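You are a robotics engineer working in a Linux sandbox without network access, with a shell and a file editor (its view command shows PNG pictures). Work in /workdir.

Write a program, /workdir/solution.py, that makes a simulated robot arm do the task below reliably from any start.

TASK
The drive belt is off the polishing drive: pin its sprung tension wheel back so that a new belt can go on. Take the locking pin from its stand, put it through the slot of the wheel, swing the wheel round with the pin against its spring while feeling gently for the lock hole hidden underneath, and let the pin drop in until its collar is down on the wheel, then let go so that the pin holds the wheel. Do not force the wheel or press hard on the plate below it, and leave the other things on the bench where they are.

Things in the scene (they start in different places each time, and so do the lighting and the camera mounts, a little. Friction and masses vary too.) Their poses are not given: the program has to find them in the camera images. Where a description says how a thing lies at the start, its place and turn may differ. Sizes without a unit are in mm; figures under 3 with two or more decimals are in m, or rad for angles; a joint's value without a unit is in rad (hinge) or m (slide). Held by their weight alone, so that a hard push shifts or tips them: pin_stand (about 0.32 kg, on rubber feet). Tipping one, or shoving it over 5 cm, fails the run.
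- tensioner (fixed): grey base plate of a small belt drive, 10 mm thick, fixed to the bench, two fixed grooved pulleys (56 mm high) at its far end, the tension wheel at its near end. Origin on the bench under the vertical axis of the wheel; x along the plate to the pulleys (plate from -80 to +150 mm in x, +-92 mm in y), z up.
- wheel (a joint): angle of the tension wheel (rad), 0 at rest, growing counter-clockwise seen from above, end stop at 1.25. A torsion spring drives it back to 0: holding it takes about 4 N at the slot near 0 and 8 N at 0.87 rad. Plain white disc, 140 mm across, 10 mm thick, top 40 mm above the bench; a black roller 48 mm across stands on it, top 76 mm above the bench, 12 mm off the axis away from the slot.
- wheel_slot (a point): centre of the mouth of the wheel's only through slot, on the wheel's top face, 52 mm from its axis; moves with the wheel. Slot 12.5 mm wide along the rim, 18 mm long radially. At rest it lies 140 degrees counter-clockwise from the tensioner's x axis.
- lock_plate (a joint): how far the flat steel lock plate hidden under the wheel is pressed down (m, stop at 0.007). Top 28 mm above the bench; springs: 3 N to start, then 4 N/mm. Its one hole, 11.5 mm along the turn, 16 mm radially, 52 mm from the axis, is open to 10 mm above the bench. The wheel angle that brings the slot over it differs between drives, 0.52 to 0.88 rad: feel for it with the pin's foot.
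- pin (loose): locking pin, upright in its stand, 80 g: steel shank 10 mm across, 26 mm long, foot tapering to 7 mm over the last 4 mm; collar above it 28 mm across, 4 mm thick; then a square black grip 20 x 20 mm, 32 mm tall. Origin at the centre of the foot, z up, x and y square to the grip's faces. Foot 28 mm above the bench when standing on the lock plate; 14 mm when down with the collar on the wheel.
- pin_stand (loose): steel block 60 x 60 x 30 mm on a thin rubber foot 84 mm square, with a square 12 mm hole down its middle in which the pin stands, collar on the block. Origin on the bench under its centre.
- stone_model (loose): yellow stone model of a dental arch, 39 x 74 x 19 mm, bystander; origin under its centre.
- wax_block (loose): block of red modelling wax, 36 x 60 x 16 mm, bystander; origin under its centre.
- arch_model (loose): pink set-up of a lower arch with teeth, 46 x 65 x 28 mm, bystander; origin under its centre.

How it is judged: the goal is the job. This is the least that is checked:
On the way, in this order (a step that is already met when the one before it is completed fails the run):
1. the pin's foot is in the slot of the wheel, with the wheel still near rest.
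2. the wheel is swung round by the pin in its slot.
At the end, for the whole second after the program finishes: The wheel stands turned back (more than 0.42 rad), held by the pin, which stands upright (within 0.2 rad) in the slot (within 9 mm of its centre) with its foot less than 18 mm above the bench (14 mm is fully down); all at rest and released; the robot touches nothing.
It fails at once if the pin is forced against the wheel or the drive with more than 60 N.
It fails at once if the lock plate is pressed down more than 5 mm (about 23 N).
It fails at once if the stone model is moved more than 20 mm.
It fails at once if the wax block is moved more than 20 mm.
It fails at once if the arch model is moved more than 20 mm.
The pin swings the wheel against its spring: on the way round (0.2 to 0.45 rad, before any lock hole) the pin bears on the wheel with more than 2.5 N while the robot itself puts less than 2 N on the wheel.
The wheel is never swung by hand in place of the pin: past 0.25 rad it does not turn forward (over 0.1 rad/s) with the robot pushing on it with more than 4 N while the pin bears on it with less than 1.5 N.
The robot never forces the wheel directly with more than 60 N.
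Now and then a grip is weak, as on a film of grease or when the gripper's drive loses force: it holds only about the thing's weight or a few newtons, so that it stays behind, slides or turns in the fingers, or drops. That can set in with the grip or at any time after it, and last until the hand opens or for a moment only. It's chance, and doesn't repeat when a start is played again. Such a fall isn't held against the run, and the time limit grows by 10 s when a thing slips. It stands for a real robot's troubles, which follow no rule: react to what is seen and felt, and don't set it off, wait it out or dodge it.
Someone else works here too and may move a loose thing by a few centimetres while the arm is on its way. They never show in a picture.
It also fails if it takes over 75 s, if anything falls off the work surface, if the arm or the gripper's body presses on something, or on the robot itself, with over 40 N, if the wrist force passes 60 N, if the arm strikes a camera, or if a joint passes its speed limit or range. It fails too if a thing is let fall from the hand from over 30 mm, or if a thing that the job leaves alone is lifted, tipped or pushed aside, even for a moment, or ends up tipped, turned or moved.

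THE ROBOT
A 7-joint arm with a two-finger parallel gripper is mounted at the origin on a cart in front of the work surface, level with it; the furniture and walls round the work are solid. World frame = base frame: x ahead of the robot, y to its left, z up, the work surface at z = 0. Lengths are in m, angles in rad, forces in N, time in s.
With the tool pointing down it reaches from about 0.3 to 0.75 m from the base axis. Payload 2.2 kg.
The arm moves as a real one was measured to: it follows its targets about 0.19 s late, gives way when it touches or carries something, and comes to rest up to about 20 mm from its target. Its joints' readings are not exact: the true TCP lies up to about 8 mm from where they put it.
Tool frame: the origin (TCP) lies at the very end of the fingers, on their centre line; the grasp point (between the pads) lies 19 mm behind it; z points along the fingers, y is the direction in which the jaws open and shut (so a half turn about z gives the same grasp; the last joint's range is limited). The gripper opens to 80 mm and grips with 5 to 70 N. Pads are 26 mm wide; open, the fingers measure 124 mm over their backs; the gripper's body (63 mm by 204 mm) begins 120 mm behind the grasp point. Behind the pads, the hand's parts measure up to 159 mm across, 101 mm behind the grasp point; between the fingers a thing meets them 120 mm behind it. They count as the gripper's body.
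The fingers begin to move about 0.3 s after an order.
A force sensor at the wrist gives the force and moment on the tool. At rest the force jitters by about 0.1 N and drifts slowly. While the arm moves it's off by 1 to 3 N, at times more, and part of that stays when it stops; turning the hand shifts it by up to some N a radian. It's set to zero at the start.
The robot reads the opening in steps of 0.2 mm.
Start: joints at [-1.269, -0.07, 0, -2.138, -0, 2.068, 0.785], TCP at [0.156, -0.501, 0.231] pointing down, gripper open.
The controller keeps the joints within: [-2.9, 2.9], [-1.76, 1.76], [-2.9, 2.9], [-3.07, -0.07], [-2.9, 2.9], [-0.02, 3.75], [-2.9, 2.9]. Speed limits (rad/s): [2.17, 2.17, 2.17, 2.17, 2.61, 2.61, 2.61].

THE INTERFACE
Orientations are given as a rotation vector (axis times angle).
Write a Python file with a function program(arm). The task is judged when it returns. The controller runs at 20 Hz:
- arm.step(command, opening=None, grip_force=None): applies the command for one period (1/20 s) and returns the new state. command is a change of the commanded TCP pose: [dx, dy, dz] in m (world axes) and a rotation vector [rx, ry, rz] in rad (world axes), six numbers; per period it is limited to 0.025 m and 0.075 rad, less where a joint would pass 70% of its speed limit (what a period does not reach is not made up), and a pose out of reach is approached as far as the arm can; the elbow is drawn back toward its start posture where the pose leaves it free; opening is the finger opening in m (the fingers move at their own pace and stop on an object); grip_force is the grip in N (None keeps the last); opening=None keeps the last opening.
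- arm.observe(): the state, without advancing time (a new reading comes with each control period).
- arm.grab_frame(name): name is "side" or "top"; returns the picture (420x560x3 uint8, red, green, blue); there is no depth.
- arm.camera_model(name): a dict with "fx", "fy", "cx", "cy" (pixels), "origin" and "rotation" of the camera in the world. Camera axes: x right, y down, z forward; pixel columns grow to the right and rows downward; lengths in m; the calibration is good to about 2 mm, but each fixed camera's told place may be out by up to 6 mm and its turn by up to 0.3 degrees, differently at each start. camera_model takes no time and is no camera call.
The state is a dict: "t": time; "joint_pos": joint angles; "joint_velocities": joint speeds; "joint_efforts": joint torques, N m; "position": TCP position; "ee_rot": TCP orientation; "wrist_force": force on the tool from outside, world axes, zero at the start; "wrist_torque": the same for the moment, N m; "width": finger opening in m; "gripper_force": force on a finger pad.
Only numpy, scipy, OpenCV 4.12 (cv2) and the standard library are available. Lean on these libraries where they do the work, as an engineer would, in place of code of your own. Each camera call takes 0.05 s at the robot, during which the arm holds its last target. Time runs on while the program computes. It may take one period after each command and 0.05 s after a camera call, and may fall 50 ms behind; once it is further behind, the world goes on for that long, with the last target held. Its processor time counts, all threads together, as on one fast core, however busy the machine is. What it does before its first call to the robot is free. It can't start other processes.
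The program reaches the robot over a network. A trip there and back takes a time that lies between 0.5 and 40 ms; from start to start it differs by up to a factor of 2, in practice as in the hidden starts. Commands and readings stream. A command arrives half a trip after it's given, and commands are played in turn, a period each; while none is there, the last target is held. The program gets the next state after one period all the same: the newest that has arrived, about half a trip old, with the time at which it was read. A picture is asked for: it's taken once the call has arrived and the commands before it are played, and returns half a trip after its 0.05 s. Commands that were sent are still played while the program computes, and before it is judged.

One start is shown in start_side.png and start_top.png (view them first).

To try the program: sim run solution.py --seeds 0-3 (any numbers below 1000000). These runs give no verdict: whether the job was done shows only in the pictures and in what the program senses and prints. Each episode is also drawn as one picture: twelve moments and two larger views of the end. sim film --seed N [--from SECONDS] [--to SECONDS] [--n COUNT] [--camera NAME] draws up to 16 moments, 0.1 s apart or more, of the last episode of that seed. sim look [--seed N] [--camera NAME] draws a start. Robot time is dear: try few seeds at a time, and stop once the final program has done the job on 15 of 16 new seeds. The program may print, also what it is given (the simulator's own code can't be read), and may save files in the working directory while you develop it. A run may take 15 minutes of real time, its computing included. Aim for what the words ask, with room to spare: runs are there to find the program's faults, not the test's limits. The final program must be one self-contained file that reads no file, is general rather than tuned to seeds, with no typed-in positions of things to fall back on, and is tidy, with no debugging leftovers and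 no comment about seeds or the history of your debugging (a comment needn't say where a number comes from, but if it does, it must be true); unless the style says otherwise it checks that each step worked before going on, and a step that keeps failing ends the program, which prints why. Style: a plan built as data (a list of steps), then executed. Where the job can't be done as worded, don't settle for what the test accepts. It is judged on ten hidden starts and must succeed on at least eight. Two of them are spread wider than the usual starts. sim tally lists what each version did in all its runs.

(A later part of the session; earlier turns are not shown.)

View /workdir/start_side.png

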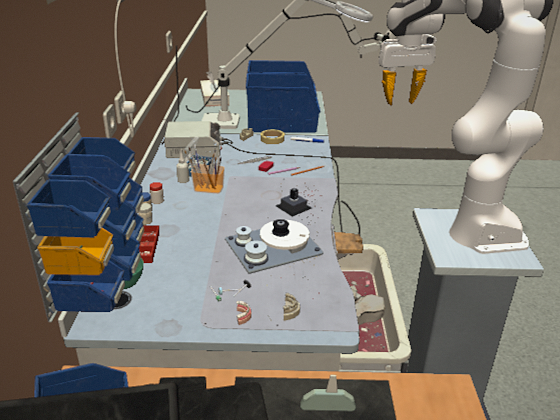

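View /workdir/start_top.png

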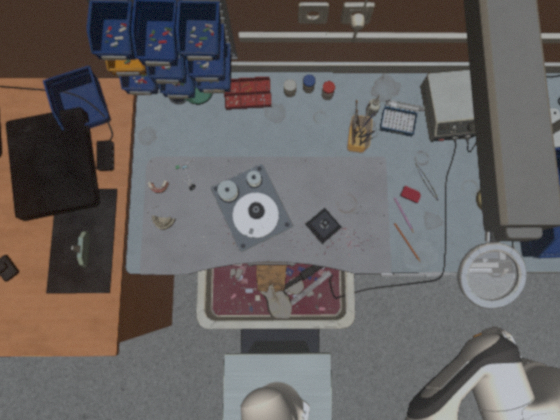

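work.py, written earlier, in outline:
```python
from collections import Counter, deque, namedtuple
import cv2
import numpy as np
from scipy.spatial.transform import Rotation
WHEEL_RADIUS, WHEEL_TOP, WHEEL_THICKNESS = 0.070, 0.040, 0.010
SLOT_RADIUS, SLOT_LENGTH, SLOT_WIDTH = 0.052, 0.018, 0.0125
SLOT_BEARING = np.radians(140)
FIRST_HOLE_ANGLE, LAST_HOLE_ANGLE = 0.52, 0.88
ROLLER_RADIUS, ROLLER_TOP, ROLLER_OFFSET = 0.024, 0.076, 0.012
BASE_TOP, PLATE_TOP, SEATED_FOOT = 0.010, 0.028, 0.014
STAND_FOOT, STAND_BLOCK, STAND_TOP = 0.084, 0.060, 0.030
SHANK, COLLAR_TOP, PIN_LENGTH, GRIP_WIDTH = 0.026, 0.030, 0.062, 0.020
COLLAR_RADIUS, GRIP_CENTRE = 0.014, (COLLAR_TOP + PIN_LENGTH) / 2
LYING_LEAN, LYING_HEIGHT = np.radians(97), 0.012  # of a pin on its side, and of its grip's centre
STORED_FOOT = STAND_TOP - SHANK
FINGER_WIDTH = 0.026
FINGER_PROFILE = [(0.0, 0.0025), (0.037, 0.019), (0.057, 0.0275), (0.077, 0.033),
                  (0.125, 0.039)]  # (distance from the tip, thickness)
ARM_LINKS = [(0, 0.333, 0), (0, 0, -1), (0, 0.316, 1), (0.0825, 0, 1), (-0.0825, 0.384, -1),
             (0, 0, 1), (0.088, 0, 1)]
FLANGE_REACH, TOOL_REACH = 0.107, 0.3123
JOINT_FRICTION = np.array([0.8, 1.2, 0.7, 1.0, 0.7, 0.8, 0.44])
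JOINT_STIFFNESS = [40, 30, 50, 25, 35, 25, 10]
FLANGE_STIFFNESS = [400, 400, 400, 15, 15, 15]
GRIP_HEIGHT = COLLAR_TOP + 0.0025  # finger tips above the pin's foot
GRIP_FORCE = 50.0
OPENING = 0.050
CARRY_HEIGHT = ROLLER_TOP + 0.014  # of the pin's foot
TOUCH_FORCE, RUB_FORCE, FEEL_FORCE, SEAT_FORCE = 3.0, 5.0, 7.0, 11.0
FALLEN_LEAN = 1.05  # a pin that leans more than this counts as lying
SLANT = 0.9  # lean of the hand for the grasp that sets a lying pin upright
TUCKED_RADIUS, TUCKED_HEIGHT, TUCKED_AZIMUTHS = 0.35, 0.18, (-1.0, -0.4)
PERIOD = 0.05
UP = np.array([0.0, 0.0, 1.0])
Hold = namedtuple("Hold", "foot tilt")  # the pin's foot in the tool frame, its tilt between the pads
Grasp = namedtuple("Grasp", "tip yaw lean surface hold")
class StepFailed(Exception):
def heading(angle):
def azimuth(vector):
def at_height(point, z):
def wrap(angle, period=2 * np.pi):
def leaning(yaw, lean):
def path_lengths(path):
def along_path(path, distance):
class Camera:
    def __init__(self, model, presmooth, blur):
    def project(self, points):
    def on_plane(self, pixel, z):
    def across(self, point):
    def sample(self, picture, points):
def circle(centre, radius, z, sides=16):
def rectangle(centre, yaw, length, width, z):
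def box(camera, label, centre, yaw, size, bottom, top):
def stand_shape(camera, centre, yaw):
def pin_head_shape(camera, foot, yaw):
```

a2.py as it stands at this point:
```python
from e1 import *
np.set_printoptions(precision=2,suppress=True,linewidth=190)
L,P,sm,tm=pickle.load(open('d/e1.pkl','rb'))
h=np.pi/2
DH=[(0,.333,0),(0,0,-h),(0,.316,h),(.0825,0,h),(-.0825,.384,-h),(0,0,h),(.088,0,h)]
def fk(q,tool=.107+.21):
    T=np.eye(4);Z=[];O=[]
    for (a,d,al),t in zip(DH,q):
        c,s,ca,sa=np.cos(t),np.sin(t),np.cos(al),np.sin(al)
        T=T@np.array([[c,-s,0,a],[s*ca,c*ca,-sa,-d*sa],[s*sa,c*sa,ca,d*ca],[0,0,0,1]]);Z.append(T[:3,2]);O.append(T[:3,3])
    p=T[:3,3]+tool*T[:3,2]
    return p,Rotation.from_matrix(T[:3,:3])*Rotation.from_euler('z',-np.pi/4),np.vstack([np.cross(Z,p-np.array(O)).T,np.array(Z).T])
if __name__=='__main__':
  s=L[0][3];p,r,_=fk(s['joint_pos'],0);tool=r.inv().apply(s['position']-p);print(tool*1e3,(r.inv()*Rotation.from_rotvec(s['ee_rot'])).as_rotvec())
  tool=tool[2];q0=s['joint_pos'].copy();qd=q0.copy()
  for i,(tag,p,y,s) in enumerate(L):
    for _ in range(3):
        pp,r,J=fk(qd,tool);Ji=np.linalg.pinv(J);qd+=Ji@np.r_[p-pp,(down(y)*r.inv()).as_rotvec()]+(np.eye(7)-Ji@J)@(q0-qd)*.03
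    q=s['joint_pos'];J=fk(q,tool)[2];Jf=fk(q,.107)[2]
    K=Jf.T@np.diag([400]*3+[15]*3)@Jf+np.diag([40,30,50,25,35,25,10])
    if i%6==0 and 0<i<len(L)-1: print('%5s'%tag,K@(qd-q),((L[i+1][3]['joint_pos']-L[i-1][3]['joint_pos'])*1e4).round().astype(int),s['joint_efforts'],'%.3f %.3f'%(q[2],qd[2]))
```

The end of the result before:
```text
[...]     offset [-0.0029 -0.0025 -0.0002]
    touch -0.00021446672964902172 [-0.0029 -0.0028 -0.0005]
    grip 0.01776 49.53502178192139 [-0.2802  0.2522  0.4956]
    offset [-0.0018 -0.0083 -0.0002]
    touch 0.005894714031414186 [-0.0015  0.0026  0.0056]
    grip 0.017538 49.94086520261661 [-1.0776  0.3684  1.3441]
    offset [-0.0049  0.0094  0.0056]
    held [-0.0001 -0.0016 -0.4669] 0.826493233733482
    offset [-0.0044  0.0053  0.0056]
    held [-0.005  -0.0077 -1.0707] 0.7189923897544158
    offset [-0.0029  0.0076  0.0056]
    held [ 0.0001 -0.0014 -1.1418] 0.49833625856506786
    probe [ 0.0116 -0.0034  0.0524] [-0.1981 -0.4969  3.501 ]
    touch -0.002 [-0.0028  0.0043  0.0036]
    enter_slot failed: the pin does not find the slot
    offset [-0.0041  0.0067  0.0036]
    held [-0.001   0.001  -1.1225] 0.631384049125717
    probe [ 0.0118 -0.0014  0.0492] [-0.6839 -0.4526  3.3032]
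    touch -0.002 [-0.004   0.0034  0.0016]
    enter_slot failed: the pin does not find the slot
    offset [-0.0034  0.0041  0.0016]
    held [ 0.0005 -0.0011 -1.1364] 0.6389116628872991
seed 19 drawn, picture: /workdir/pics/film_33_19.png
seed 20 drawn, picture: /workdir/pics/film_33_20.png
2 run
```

```bash
cd /workdir; sim film --seed 19 --from 30 --to 41 --n 12 --camera side; sim film --seed 20 --from 38 --to 60 --n 12 --camera side; python3 - <<'E'
import pickle
from work import *
np.set_printoptions(precision=2,suppress=True,linewidth=190)
L,F,m,ax,b,so=pickle.load(open('d/r326519.pkl','rb'));S=Camera(m['side'],.7,.6);S.origin=so;T=Camera(m['top'],.3,.8)
for t,s,g,c,z,off,fh in L[::5]:
    if 30<s['t']<41: print(t[:5],'%.1f'%s['t'],(s['position']+off)*1e3,(g-s['position'])*1e3,s['wrist_force']-z,s['joint_pos'])
A=[];lt=None
for t,c,im,o in F:
    if o['t']>15 and (t,c)!=lt:
        u=(S if c=='side' else T).project([.55,-.2,.04]).astype(int);A.append(cv2.resize(im[u[1]-40:u[1]+40,u[0]-40:u[0]+40],None,fx=7,fy=7,interpolation=cv2.INTER_CUBIC))
    lt=(t,c)
cv2.imwrite('t.png',np.vstack([np.hstack(A[:3]),np.hstack(A[3:6])])[...,::-1])
E
```

View /workdir/t.png

View /workdir/pics/film_33_20.png

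```text
picture: /workdir/pics/part_0_19.png
picture: /workdir/pics/part_1_20.png
lay_o 30.1 [ 584.58 -218.15   56.04] [-1.2   1.04 -2.04] [-0.11  0.06 -0.48] [-0.36  0.43 -0.02 -1.94  0.01  2.37 -2.38]
lay_o 30.3 [ 584.41 -217.93   55.84] [-1.03  0.81 -1.84] [ 0.06  0.29 -0.69] [-0.36  0.43 -0.02 -1.94  0.01  2.37 -2.38]
lay_o 30.6 [ 583.6  -217.9    55.22] [-0.22  0.79 -4.22] [-0.09 -0.02  0.15] [-0.36  0.43 -0.02 -1.94  0.01  2.37 -2.38]
lay_o 30.8 [ 581.94 -216.65   51.07] [ 1.44 -0.46 -5.07] [ 0.13 -0.05  0.68] [-0.36  0.43 -0.02 -1.94  0.01  2.37 -2.38]
lay_o 31.1 [ 582.51 -217.1    44.89] [ 0.87 -0.01 -3.89] [ 0.08  0.02 -0.57] [-0.36  0.45 -0.01 -1.94  0.01  2.39 -2.38]
lay_o 31.3 [ 583.02 -217.27   39.8 ] [ 0.36  0.16 -3.8 ] [-0.12  0.25  0.03] [-0.36  0.46 -0.01 -1.94  0.01  2.4  -2.38]
lay_o 31.6 [ 583.26 -217.12   35.24] [ 0.12  0.01 -4.24] [ 0.21 -0.17 -0.07] [-0.36  0.46 -0.01 -1.95  0.01  2.41 -2.38]
lay_o 31.8 [ 583.31 -217.28   31.3 ] [ 0.07  0.17 -5.3 ] [-2.4   0.97  6.2 ] [-0.37  0.47 -0.01 -1.95  0.01  2.42 -2.38]
lay_o 32.1 [ 583.38 -217.31   31.47] [-0.01  0.19 -0.17] [-0.82  0.66  2.83] [-0.37  0.47 -0.01 -1.95  0.01  2.42 -2.38]
lay_o 32.3 [ 583.44 -217.16   31.47] [-0.06  0.05 -0.17] [-0.09  0.27  1.27] [-0.37  0.47 -0.01 -1.95  0.01  2.42 -2.38]
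lay_o 32.6 [ 583.43 -217.18   31.47] [-0.05  0.07 -0.17] [-0.08  0.17  1.11] [-0.37  0.47 -0.01 -1.95  0.01  2.42 -2.38]
lay_o 32.8 [ 583.42 -217.2    31.47] [-0.05  0.09  2.7 ] [-0.29 -0.    1.04] [-0.37  0.47 -0.01 -1.95  0.01  2.42 -2.38]
lay_o 33.1 [ 584.75 -217.62   35.7 ] [-1.38  0.5  20.69] [0.96 0.98 0.57] [-0.37  0.46 -0.01 -1.95  0.01  2.41 -2.38]
lay_o 33.3 [ 584.98 -217.49   59.32] [-1.61  0.37 16.22] [-0.32 -0.45  0.12] [-0.37  0.42 -0.01 -1.94  0.01  2.37 -2.38]
reach 33.6 [ 585.59 -217.61   80.41] [-2.    0.41 -2.77] [0.33 0.23 0.94] [-0.37  0.39 -0.01 -1.94  0.01  2.33 -2.38]
reach 33.8 [ 592.94 -219.2    76.66] [-8.65  1.69  5.42] [0.78 0.31 1.5 ] [-0.37  0.35 -0.   -2.03  0.02  2.48 -2.4 ]
reach 34.1 [ 599.02 -219.39   79.28] [-13.81   1.47   8.67] [-0.22 -0.81  1.16] [-0.39  0.28  0.02 -2.24  0.07  2.83 -2.45]
reach 34.3 [ 591.98 -208.95   88.47] [-5.9  -9.35  4.99] [-1.04  0.57  1.77] [-0.56  0.23  0.22 -2.47  0.23  3.23 -2.59]
reach 34.6 [ 582.32 -220.53   98.15] [ 4.29  2.   -1.32] [-0.53  1.03  1.83] [-0.76  0.28  0.41 -2.6   0.17  3.6  -2.59]
reach 34.8 [ 584.56 -221.25   95.3 ] [2.1  2.7  1.88] [-1.14  0.16  0.98] [-0.67  0.33  0.27 -2.61  0.02  3.73 -2.47]
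reach 35.1 [ 594.34 -222.66  107.94] [ -7.68   4.1  -10.75] [-0.48 -0.61  1.62] [-0.56  0.31  0.17 -2.6   0.02  3.74 -2.45]
reach 35.3 [ 600.26 -218.88  118.16] [-13.59   0.33 -20.97] [0.27 0.86 1.65] [-0.6   0.3   0.22 -2.6   0.02  3.74 -2.43]
reach 35.6 [ 596.18 -228.25  117.17] [ -9.51   9.69 -19.98] [-0.27 -0.22  1.58] [-0.59  0.3   0.2  -2.6   0.02  3.74 -2.43]
strad 35.9 [ 591.35 -233.62  115.09] [-10.63   4.39 -19.8 ] [-0.09 -0.08  1.68] [-0.51  0.3   0.13 -2.6   0.01  3.74 -2.43]
strad 36.1 [ 590.29 -233.8   113.45] [ -4.49  13.7  -29.37] [-0.85 -0.29  1.49] [-0.47  0.3   0.09 -2.6   0.01  3.74 -2.43]
strad 36.4 [ 591.81 -220.6   104.07] [ -5.14   2.04 -21.89] [-0.05  0.15  1.14] [-0.33  0.32 -0.02 -2.6   0.01  3.74 -2.37]
strad 36.6 [ 592.17 -215.4   100.08] [ -5.51  -3.15 -17.9 ] [-0.64  0.    1.23] [-0.3   0.32 -0.04 -2.6   0.01  3.74 -2.35]
strad 36.9 [ 590.07 -221.21  100.18] [ -3.41   2.66 -17.99] [-0.32 -0.05  1.84] [-0.3   0.32 -0.05 -2.6   0.01  3.74 -2.35]
strad 37.1 [ 590.66 -219.95  100.47] [ -3.99   1.4  -18.29] [-0.44  0.55  1.79] [-0.28  0.32 -0.07 -2.6   0.01  3.74 -2.35]
strad 37.4 [ 591.23 -219.02  101.05] [ -4.56   0.47 -23.07] [ 0.34  0.31 -0.29] [-0.24  0.32 -0.1  -2.6   0.01  3.74 -2.35]
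strad 37.6 [ 590.68 -221.35  101.87] [ -4.01   2.8  -30.88] [ 0.43 -0.32 -0.04] [-0.21  0.32 -0.13 -2.6   0.01  3.74 -2.35]
strad 37.9 [ 590.12 -220.38   99.51] [ -3.46   1.82 -35.53] [ 0.32  0.06 -0.14] [-0.21  0.33 -0.14 -2.6   0.01  3.74 -2.35]
strad 38.1 [ 589.3  -220.41   93.48] [ -2.64   1.86 -36.5 ] [ 0.14 -0.04 -0.03] [-0.21  0.34 -0.14 -2.59  0.01  3.74 -2.35]
strad 38.4 [ 591.58 -221.45   88.92] [ -4.92   2.9  -38.93] [0.29 0.26 0.05] [-0.21  0.36 -0.14 -2.58  0.01  3.74 -2.34]
strad 38.6 [ 591.5  -220.01   83.57] [ -4.84   1.45 -40.59] [-0.11 -0.34  0.26] [-0.2   0.37 -0.14 -2.58  0.01  3.74 -2.34]
strad 38.9 [ 594.58 -218.52   79.41] [ -7.91  -0.03 -43.43] [-0.09 -0.08 -0.31] [-0.2   0.38 -0.14 -2.57  0.01  3.74 -2.33]
strad 39.1 [ 594.48 -218.41   73.61] [ -7.82  -0.14 -44.62] [ 0.77 -0.74 -0.32] [-0.19  0.4  -0.14 -2.56  0.01  3.74 -2.33]
strad 39.4 [ 596.67 -219.04   69.65] [-10.     0.48 -47.66] [-0.58 -0.62  0.23] [-0.18  0.41 -0.15 -2.55  0.01  3.74 -2.32]
stand 39.6 [ 597.08 -218.84   63.83] [-10.42   0.28 -43.22] [-0.27 -0.21 -0.31] [-0.17  0.43 -0.16 -2.54  0.01  3.74 -2.32]
stand 39.9 [ 597.79 -218.99   63.94] [-11.12   0.44 -18.08] [ 0.51 -0.08 -0.12] [-0.16  0.43 -0.17 -2.54  0.01  3.74 -2.32]
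stand 40.1 [ 606.19 -221.6    90.51] [-19.52   3.04  -9.41] [ 0.66  0.15 -1.37] [-0.14  0.37 -0.19 -2.54  0.01  3.7  -2.32]
stand 40.4 [ 609.54 -222.48  135.34] [-22.88   3.92 -28.99] [-0.87 -0.94  1.18] [-0.11  0.24 -0.22 -2.55  0.05  3.59 -2.35]
stand 40.6 [ 604.94 -218.32  155.3 ] [-19.32   0.08 -45.85] [-0.2   0.02  0.43] [-0.08  0.17 -0.23 -2.58  0.09  3.54 -2.4 ]
stand 40.9 [ 602.06 -218.48  151.57] [-22.48   2.11 -40.53] [ 1.08  0.39 -0.24] [-0.08  0.17 -0.23 -2.58  0.09  3.53 -2.4 ]
```

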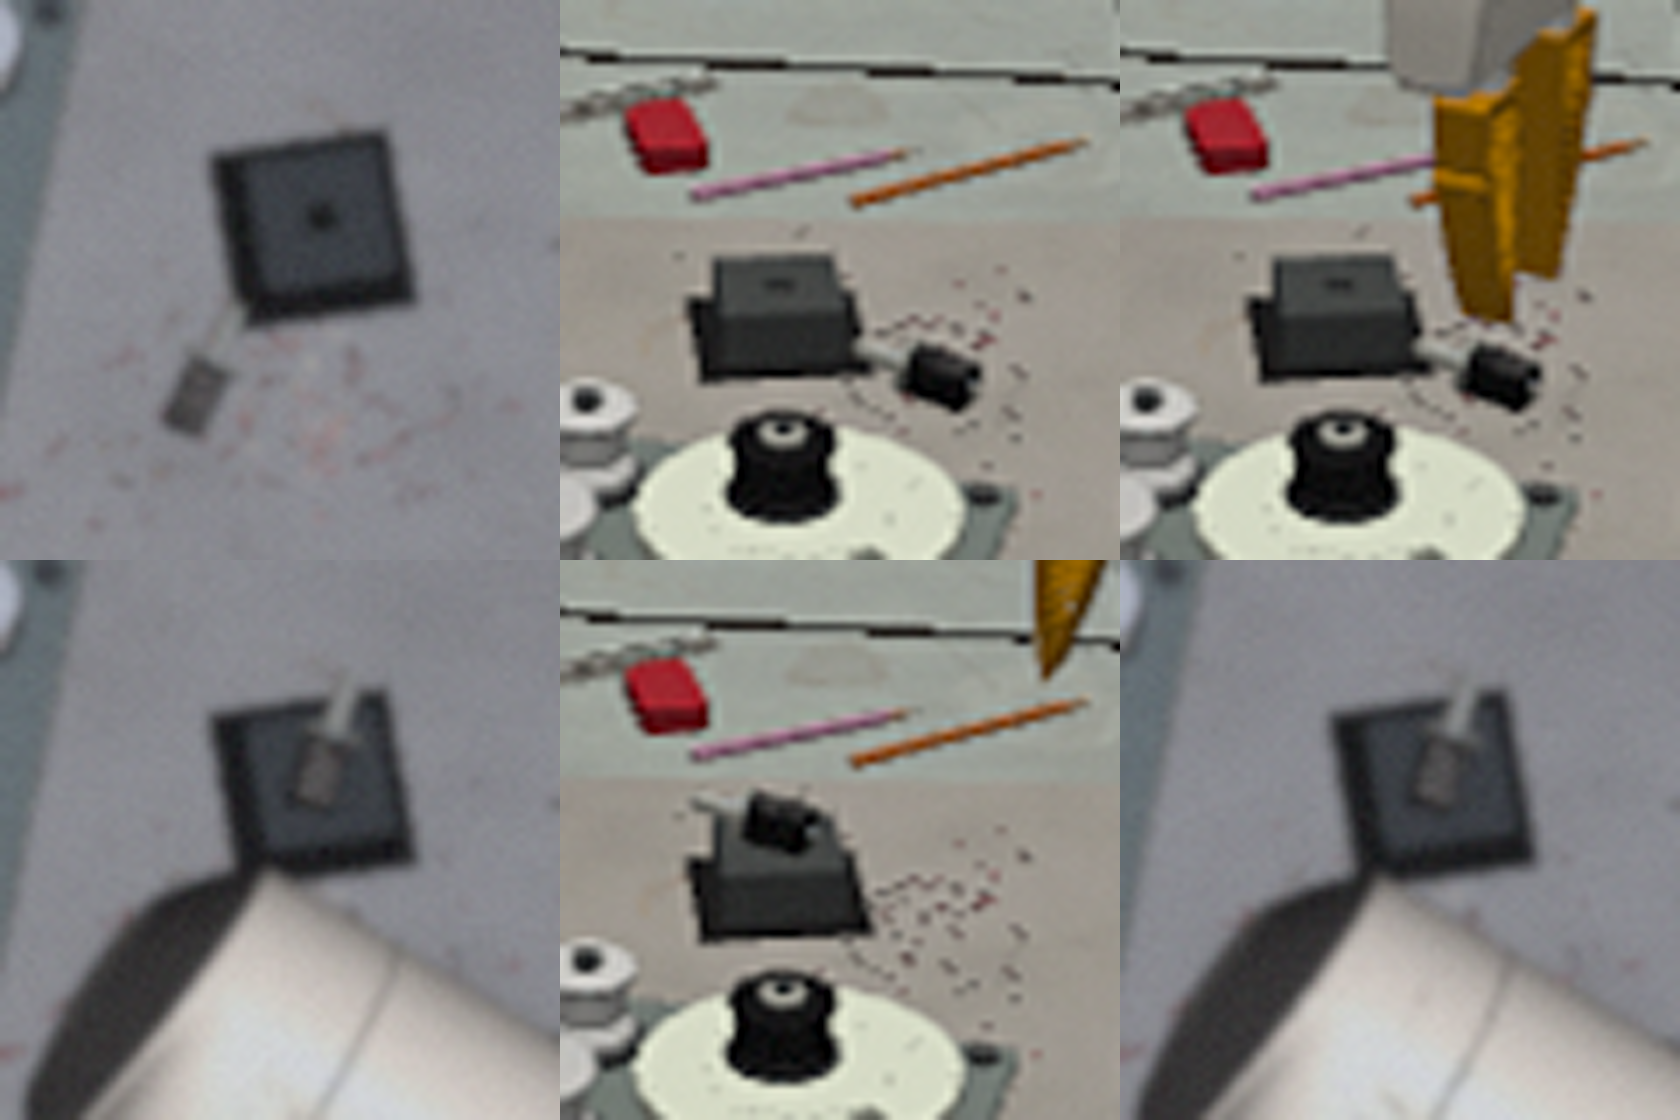

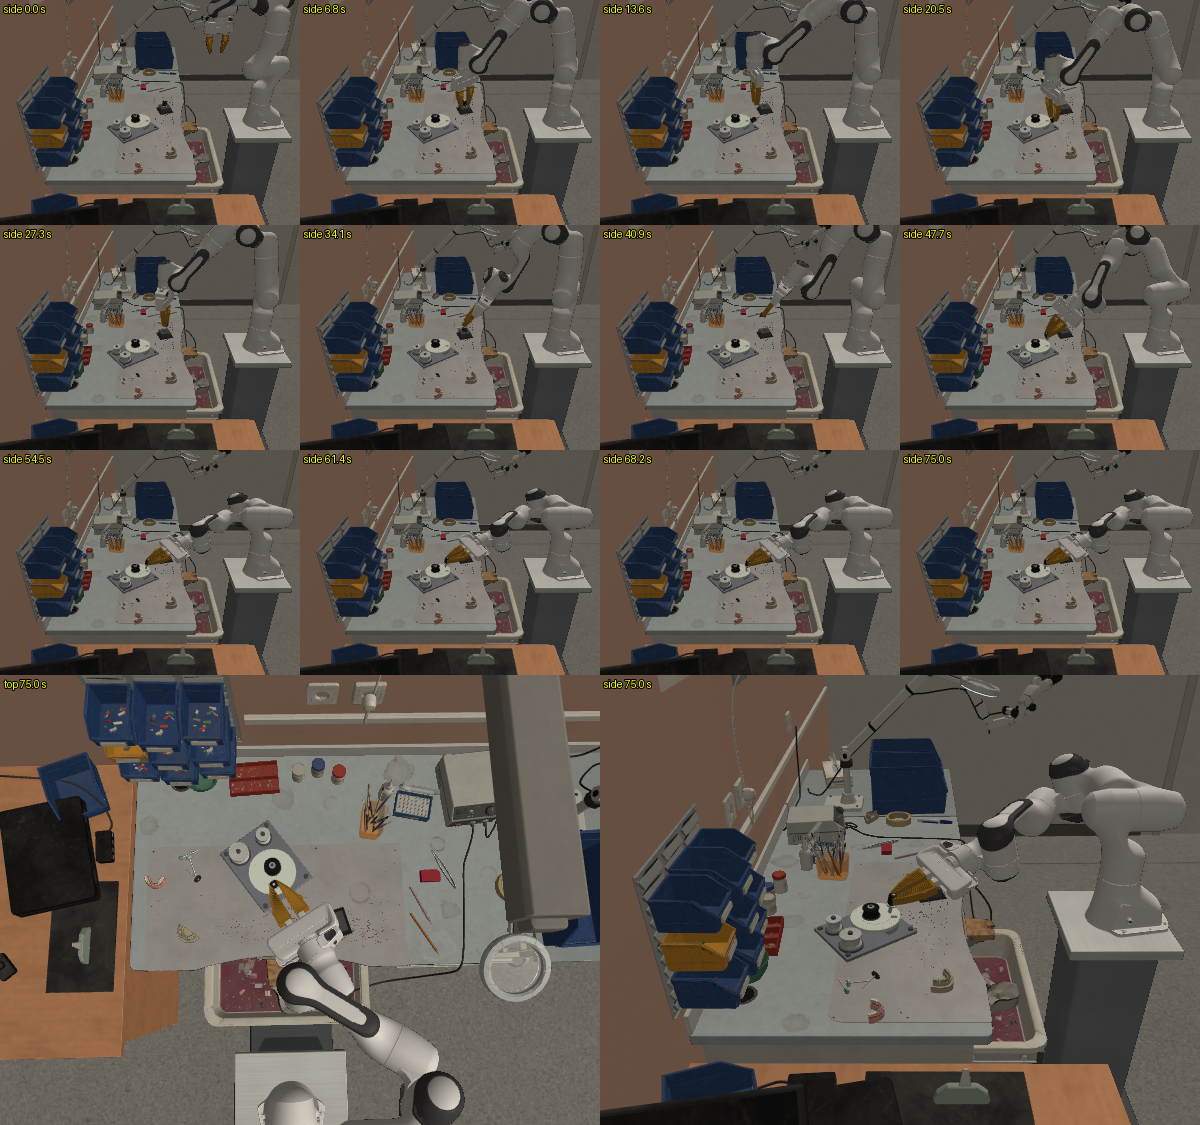

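```bash
cd /workdir; cat > ik.py <<'E'
from a2 import fk
from work import *
np.set_printoptions(precision=2,suppress=True,linewidth=190)
lo=np.array([-2.9,-1.76,-2.9,-3.07,-2.9,-.02,-2.9]);hi=np.array([2.9,1.76,2.9,-.07,2.9,3.75,2.9])
def go(q,a,b,n=30):
    mg=9;j=0;sp=0
    for u in np.linspace(0,1,n):
        p=a[0]+u*(b[0]-a[0]);R=rotation_of(a[1]+u*(b[1]-a[1]));q1=q
        for _ in range(3):
            pp,r,J=fk(q,.3123);Ji=np.linalg.pinv(J);q=q+Ji@np.r_[p-pp,(R*r.inv()).as_rotvec()]+(np.eye(7)-Ji@J)@(np.eye(7)[2]*-q[2])*.15
        m=np.minimum(q-lo,hi-q);sp=max(sp,abs(q-q1).max()*n)
        if m.min()<mg: mg,j=m.min(),m.argmin()+1
    return q,'%5.2f(j%d) v%.1f'%(mg,j,sp)
H=(np.array([.55,0,.15]),attitude(0));q0=go(np.array([0,.2,0,-2,0,2.2,.785]),H,H)[0]
if __name__=='__main__':
 for st in ([.52,-.13],[.65,-.23],[.47,.33],[.6,.35]):
  st=at_height(st,.045);az=azimuth(st);sg=-np.sign(az)
  for d in (1.57,1.9):
    for flip in ((0,1) if sg<0 else (0,)):
      yaw=az+sg*d+flip*np.pi;l=1.15*(1-2*flip)
      A=(st+.05*UP,attitude(yaw));B=(A[0],attitude(yaw,l));C=(st,B[1]);D=(st+.09*UP,B[1]);E=(np.array([.58,.08,.135]),attitude(-.3+flip*np.pi,-.54*(1-2*flip)))
      q=q0;o=[]
      for a,b in((H,A),(A,B),(B,C),(C,D),(D,E)):
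        q,m=go(q,a,b);o.append(m)
        if b is C:qc=q
      print(st[:2],d,flip,*o,qc,q)
 for x in (.47,.52,.6,.68):
  for y in (-.9,-.3,0,.4):
    E=(np.array([x,.03,.135]),attitude(y,-.54));q,m=go(q0,H,E);q,m2=go(q,E,(E[0]-.08*UP,E[1]));print(x,y,m,m2,q)
E
python3 ik.py
```

```text
[ 0.52 -0.13] 1.57 0  0.82(j4) v1.6  0.82(j4) v1.8  1.04(j2) v0.1  1.04(j2) v0.2  0.60(j4) v3.1 [ 0.23  0.72 -0.   -1.82 -0.95  1.68  0.26] [ 0.15  0.02 -0.02 -2.47 -0.97  2.88  2.11]
[ 0.52 -0.13] 1.9 0  0.82(j4) v2.0  0.75(j4) v2.0  0.88(j4) v0.1  0.86(j4) v0.2  0.60(j4) v2.3 [ 0.25  0.56 -0.   -2.14 -1.24  1.88  0.33] [ 0.15  0.02 -0.02 -2.47 -0.97  2.88  2.11]
[ 0.65 -0.23] 1.57 0  0.91(j4) v1.7  0.73(j2) v1.3  0.63(j2) v0.3  0.63(j2) v0.2  0.60(j4) v3.8 [ 0.06  1.13 -0.   -1.09 -1.    1.54 -0.04] [ 0.14  0.02 -0.01 -2.47 -0.97  2.88  2.11]
[ 0.65 -0.23] 1.9 0  0.91(j4) v2.1  1.02(j2) v1.6  0.91(j2) v0.3  0.91(j2) v0.2  0.60(j4) v2.9 [ 0.05  0.85 -0.   -1.62 -1.25  1.86  0.07] [ 0.14  0.02 -0.   -2.47 -0.97  2.88  2.11]
[0.47 0.33] 1.57 0  0.54(j7) v1.7  0.54(j7) v1.6  0.96(j2) v0.1  0.96(j2) v0.2  0.59(j4) v5.8 [ 0.16  0.8   0.   -1.68  0.97  1.65  1.37] [ 0.17  0.02 -0.04 -2.47 -0.96  2.88  2.11]
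[0.47 0.33] 1.57 1  0.84(j4) v1.7  0.96(j4) v1.7  0.96(j2) v0.1  0.96(j2) v0.2  0.59(j4) v5.8 [ 0.16  0.8   0.   -1.68  0.97  1.65 -1.77] [ 0.17  0.02 -0.04 -2.47 -0.96  2.88 -1.03]
[0.47 0.33] 1.9 0  0.21(j7) v2.0  0.21(j7) v1.9  1.00(j4) v0.1  0.97(j4) v0.2  0.56(j4) v5.6 [ 0.15  0.62  0.   -2.03  1.25  1.88  1.3 ] [ 0.16  0.02 -0.03 -2.47 -0.97  2.88  2.11]
[0.47 0.33] 1.9 1  0.84(j4) v1.3  0.87(j4) v1.9  1.00(j4) v0.1  0.97(j4) v0.2  0.56(j4) v5.6 [ 0.15  0.62  0.   -2.03  1.25  1.88 -1.84] [ 0.16  0.02 -0.03 -2.47 -0.97  2.88 -1.03]
[0.6  0.35] 1.57 0  0.55(j7) v1.8  0.55(j7) v1.3  0.61(j2) v0.3  0.61(j2) v0.2  0.60(j4) v5.9 [ 0.13  1.15  0.   -1.05  1.    1.53  1.63] [ 0.21  0.02 -0.07 -2.47 -0.96  2.88  2.11]
[0.6  0.35] 1.57 1  0.91(j4) v1.7  0.71(j2) v1.4  0.61(j2) v0.3  0.61(j2) v0.2  0.60(j4) v5.9 [ 0.13  1.15  0.   -1.05  1.    1.53 -1.51] [ 0.21  0.02 -0.07 -2.47 -0.96  2.88 -1.03]
[0.6  0.35] 1.9 0  0.22(j7) v2.1  0.22(j7) v1.6  0.90(j2) v0.3  0.90(j2) v0.2  0.60(j4) v5.7 [ 0.14  0.86  0.   -1.6   1.25  1.86  1.51] [ 0.21  0.02 -0.07 -2.47 -0.96  2.88  2.11]
[0.6  0.35] 1.9 1  0.91(j4) v1.4  1.01(j2) v1.6  0.90(j2) v0.3  0.90(j2) v0.2  0.60(j4) v5.7 [ 0.14  0.86  0.   -1.6   1.25  1.86 -1.63] [ 0.21  0.02 -0.07 -2.47 -0.96  2.88 -1.03]
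0.47 -0.9  0.26(j7) v2.1 -0.03(j7) v0.4 [ 0.23  0.03 -0.   -2.62 -1.14  2.61  2.93]
0.47 -0.3  0.22(j4) v2.8  0.00(j7) v1.2 [-0.02 -0.    0.   -2.67 -1.87  2.99  2.9 ]
0.47 0  0.11(j4) v1.1  0.10(j4) v1.8 [ 0.12  0.05  0.03 -2.94  0.21  3.53  0.72]
0.47 0.4  0.22(j4) v2.7  0.22(j4) v1.2 [ 0.16  0.   -0.   -2.66  1.92  3.01 -1.34]
0.52 -0.9  0.28(j7) v2.1  0.04(j7) v0.3 [ 0.21  0.14 -0.   -2.47 -1.1   2.6   2.86]
0.52 -0.3  0.39(j4) v3.0  0.14(j7) v0.8 [-0.02  0.11  0.   -2.54 -1.74  3.    2.76]
0.52 0  0.27(j4) v1.7 -0.17(j6) v7.1 [-1.9  -0.81  1.72 -2.58 -1.21  3.92  2.27]
0.52 0.4  0.38(j4) v2.9  0.38(j4) v0.8 [ 0.15  0.11 -0.   -2.53  1.76  3.01 -1.2 ]
0.6 -0.9  0.37(j7) v1.9  0.17(j7) v0.2 [ 0.19  0.31 -0.01 -2.23 -1.    2.58  2.73]
0.6 -0.3  0.62(j4) v2.6  0.41(j7) v0.6 [-0.01  0.27 -0.01 -2.34 -1.46  3.    2.49]
0.6 0  0.52(j4) v2.2  0.39(j6) v1.1 [ 0.38  0.31 -0.46 -2.48 -0.74  3.36  1.53]
0.6 0.4  0.62(j4) v2.5  0.62(j4) v0.6 [ 0.11  0.27  0.01 -2.34  1.46  3.   -0.92]
0.68 -0.9  0.48(j7) v1.8  0.32(j7) v0.2 [ 0.18  0.49 -0.01 -1.96 -0.89  2.53  2.58]
0.68 -0.3  0.83(j4) v1.9  0.74(j7) v0.4 [ 0.03  0.42 -0.04 -2.13 -1.11  2.99  2.16]
0.68 0  0.69(j6) v0.9  0.52(j6) v0.2 [ 0.1   0.42 -0.09 -2.27 -0.24  3.23  1.06]
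0.68 0.4  0.84(j4) v1.9  0.77(j6) v0.4 [ 0.05  0.42  0.03 -2.13  1.11  2.98 -0.6 ]
```

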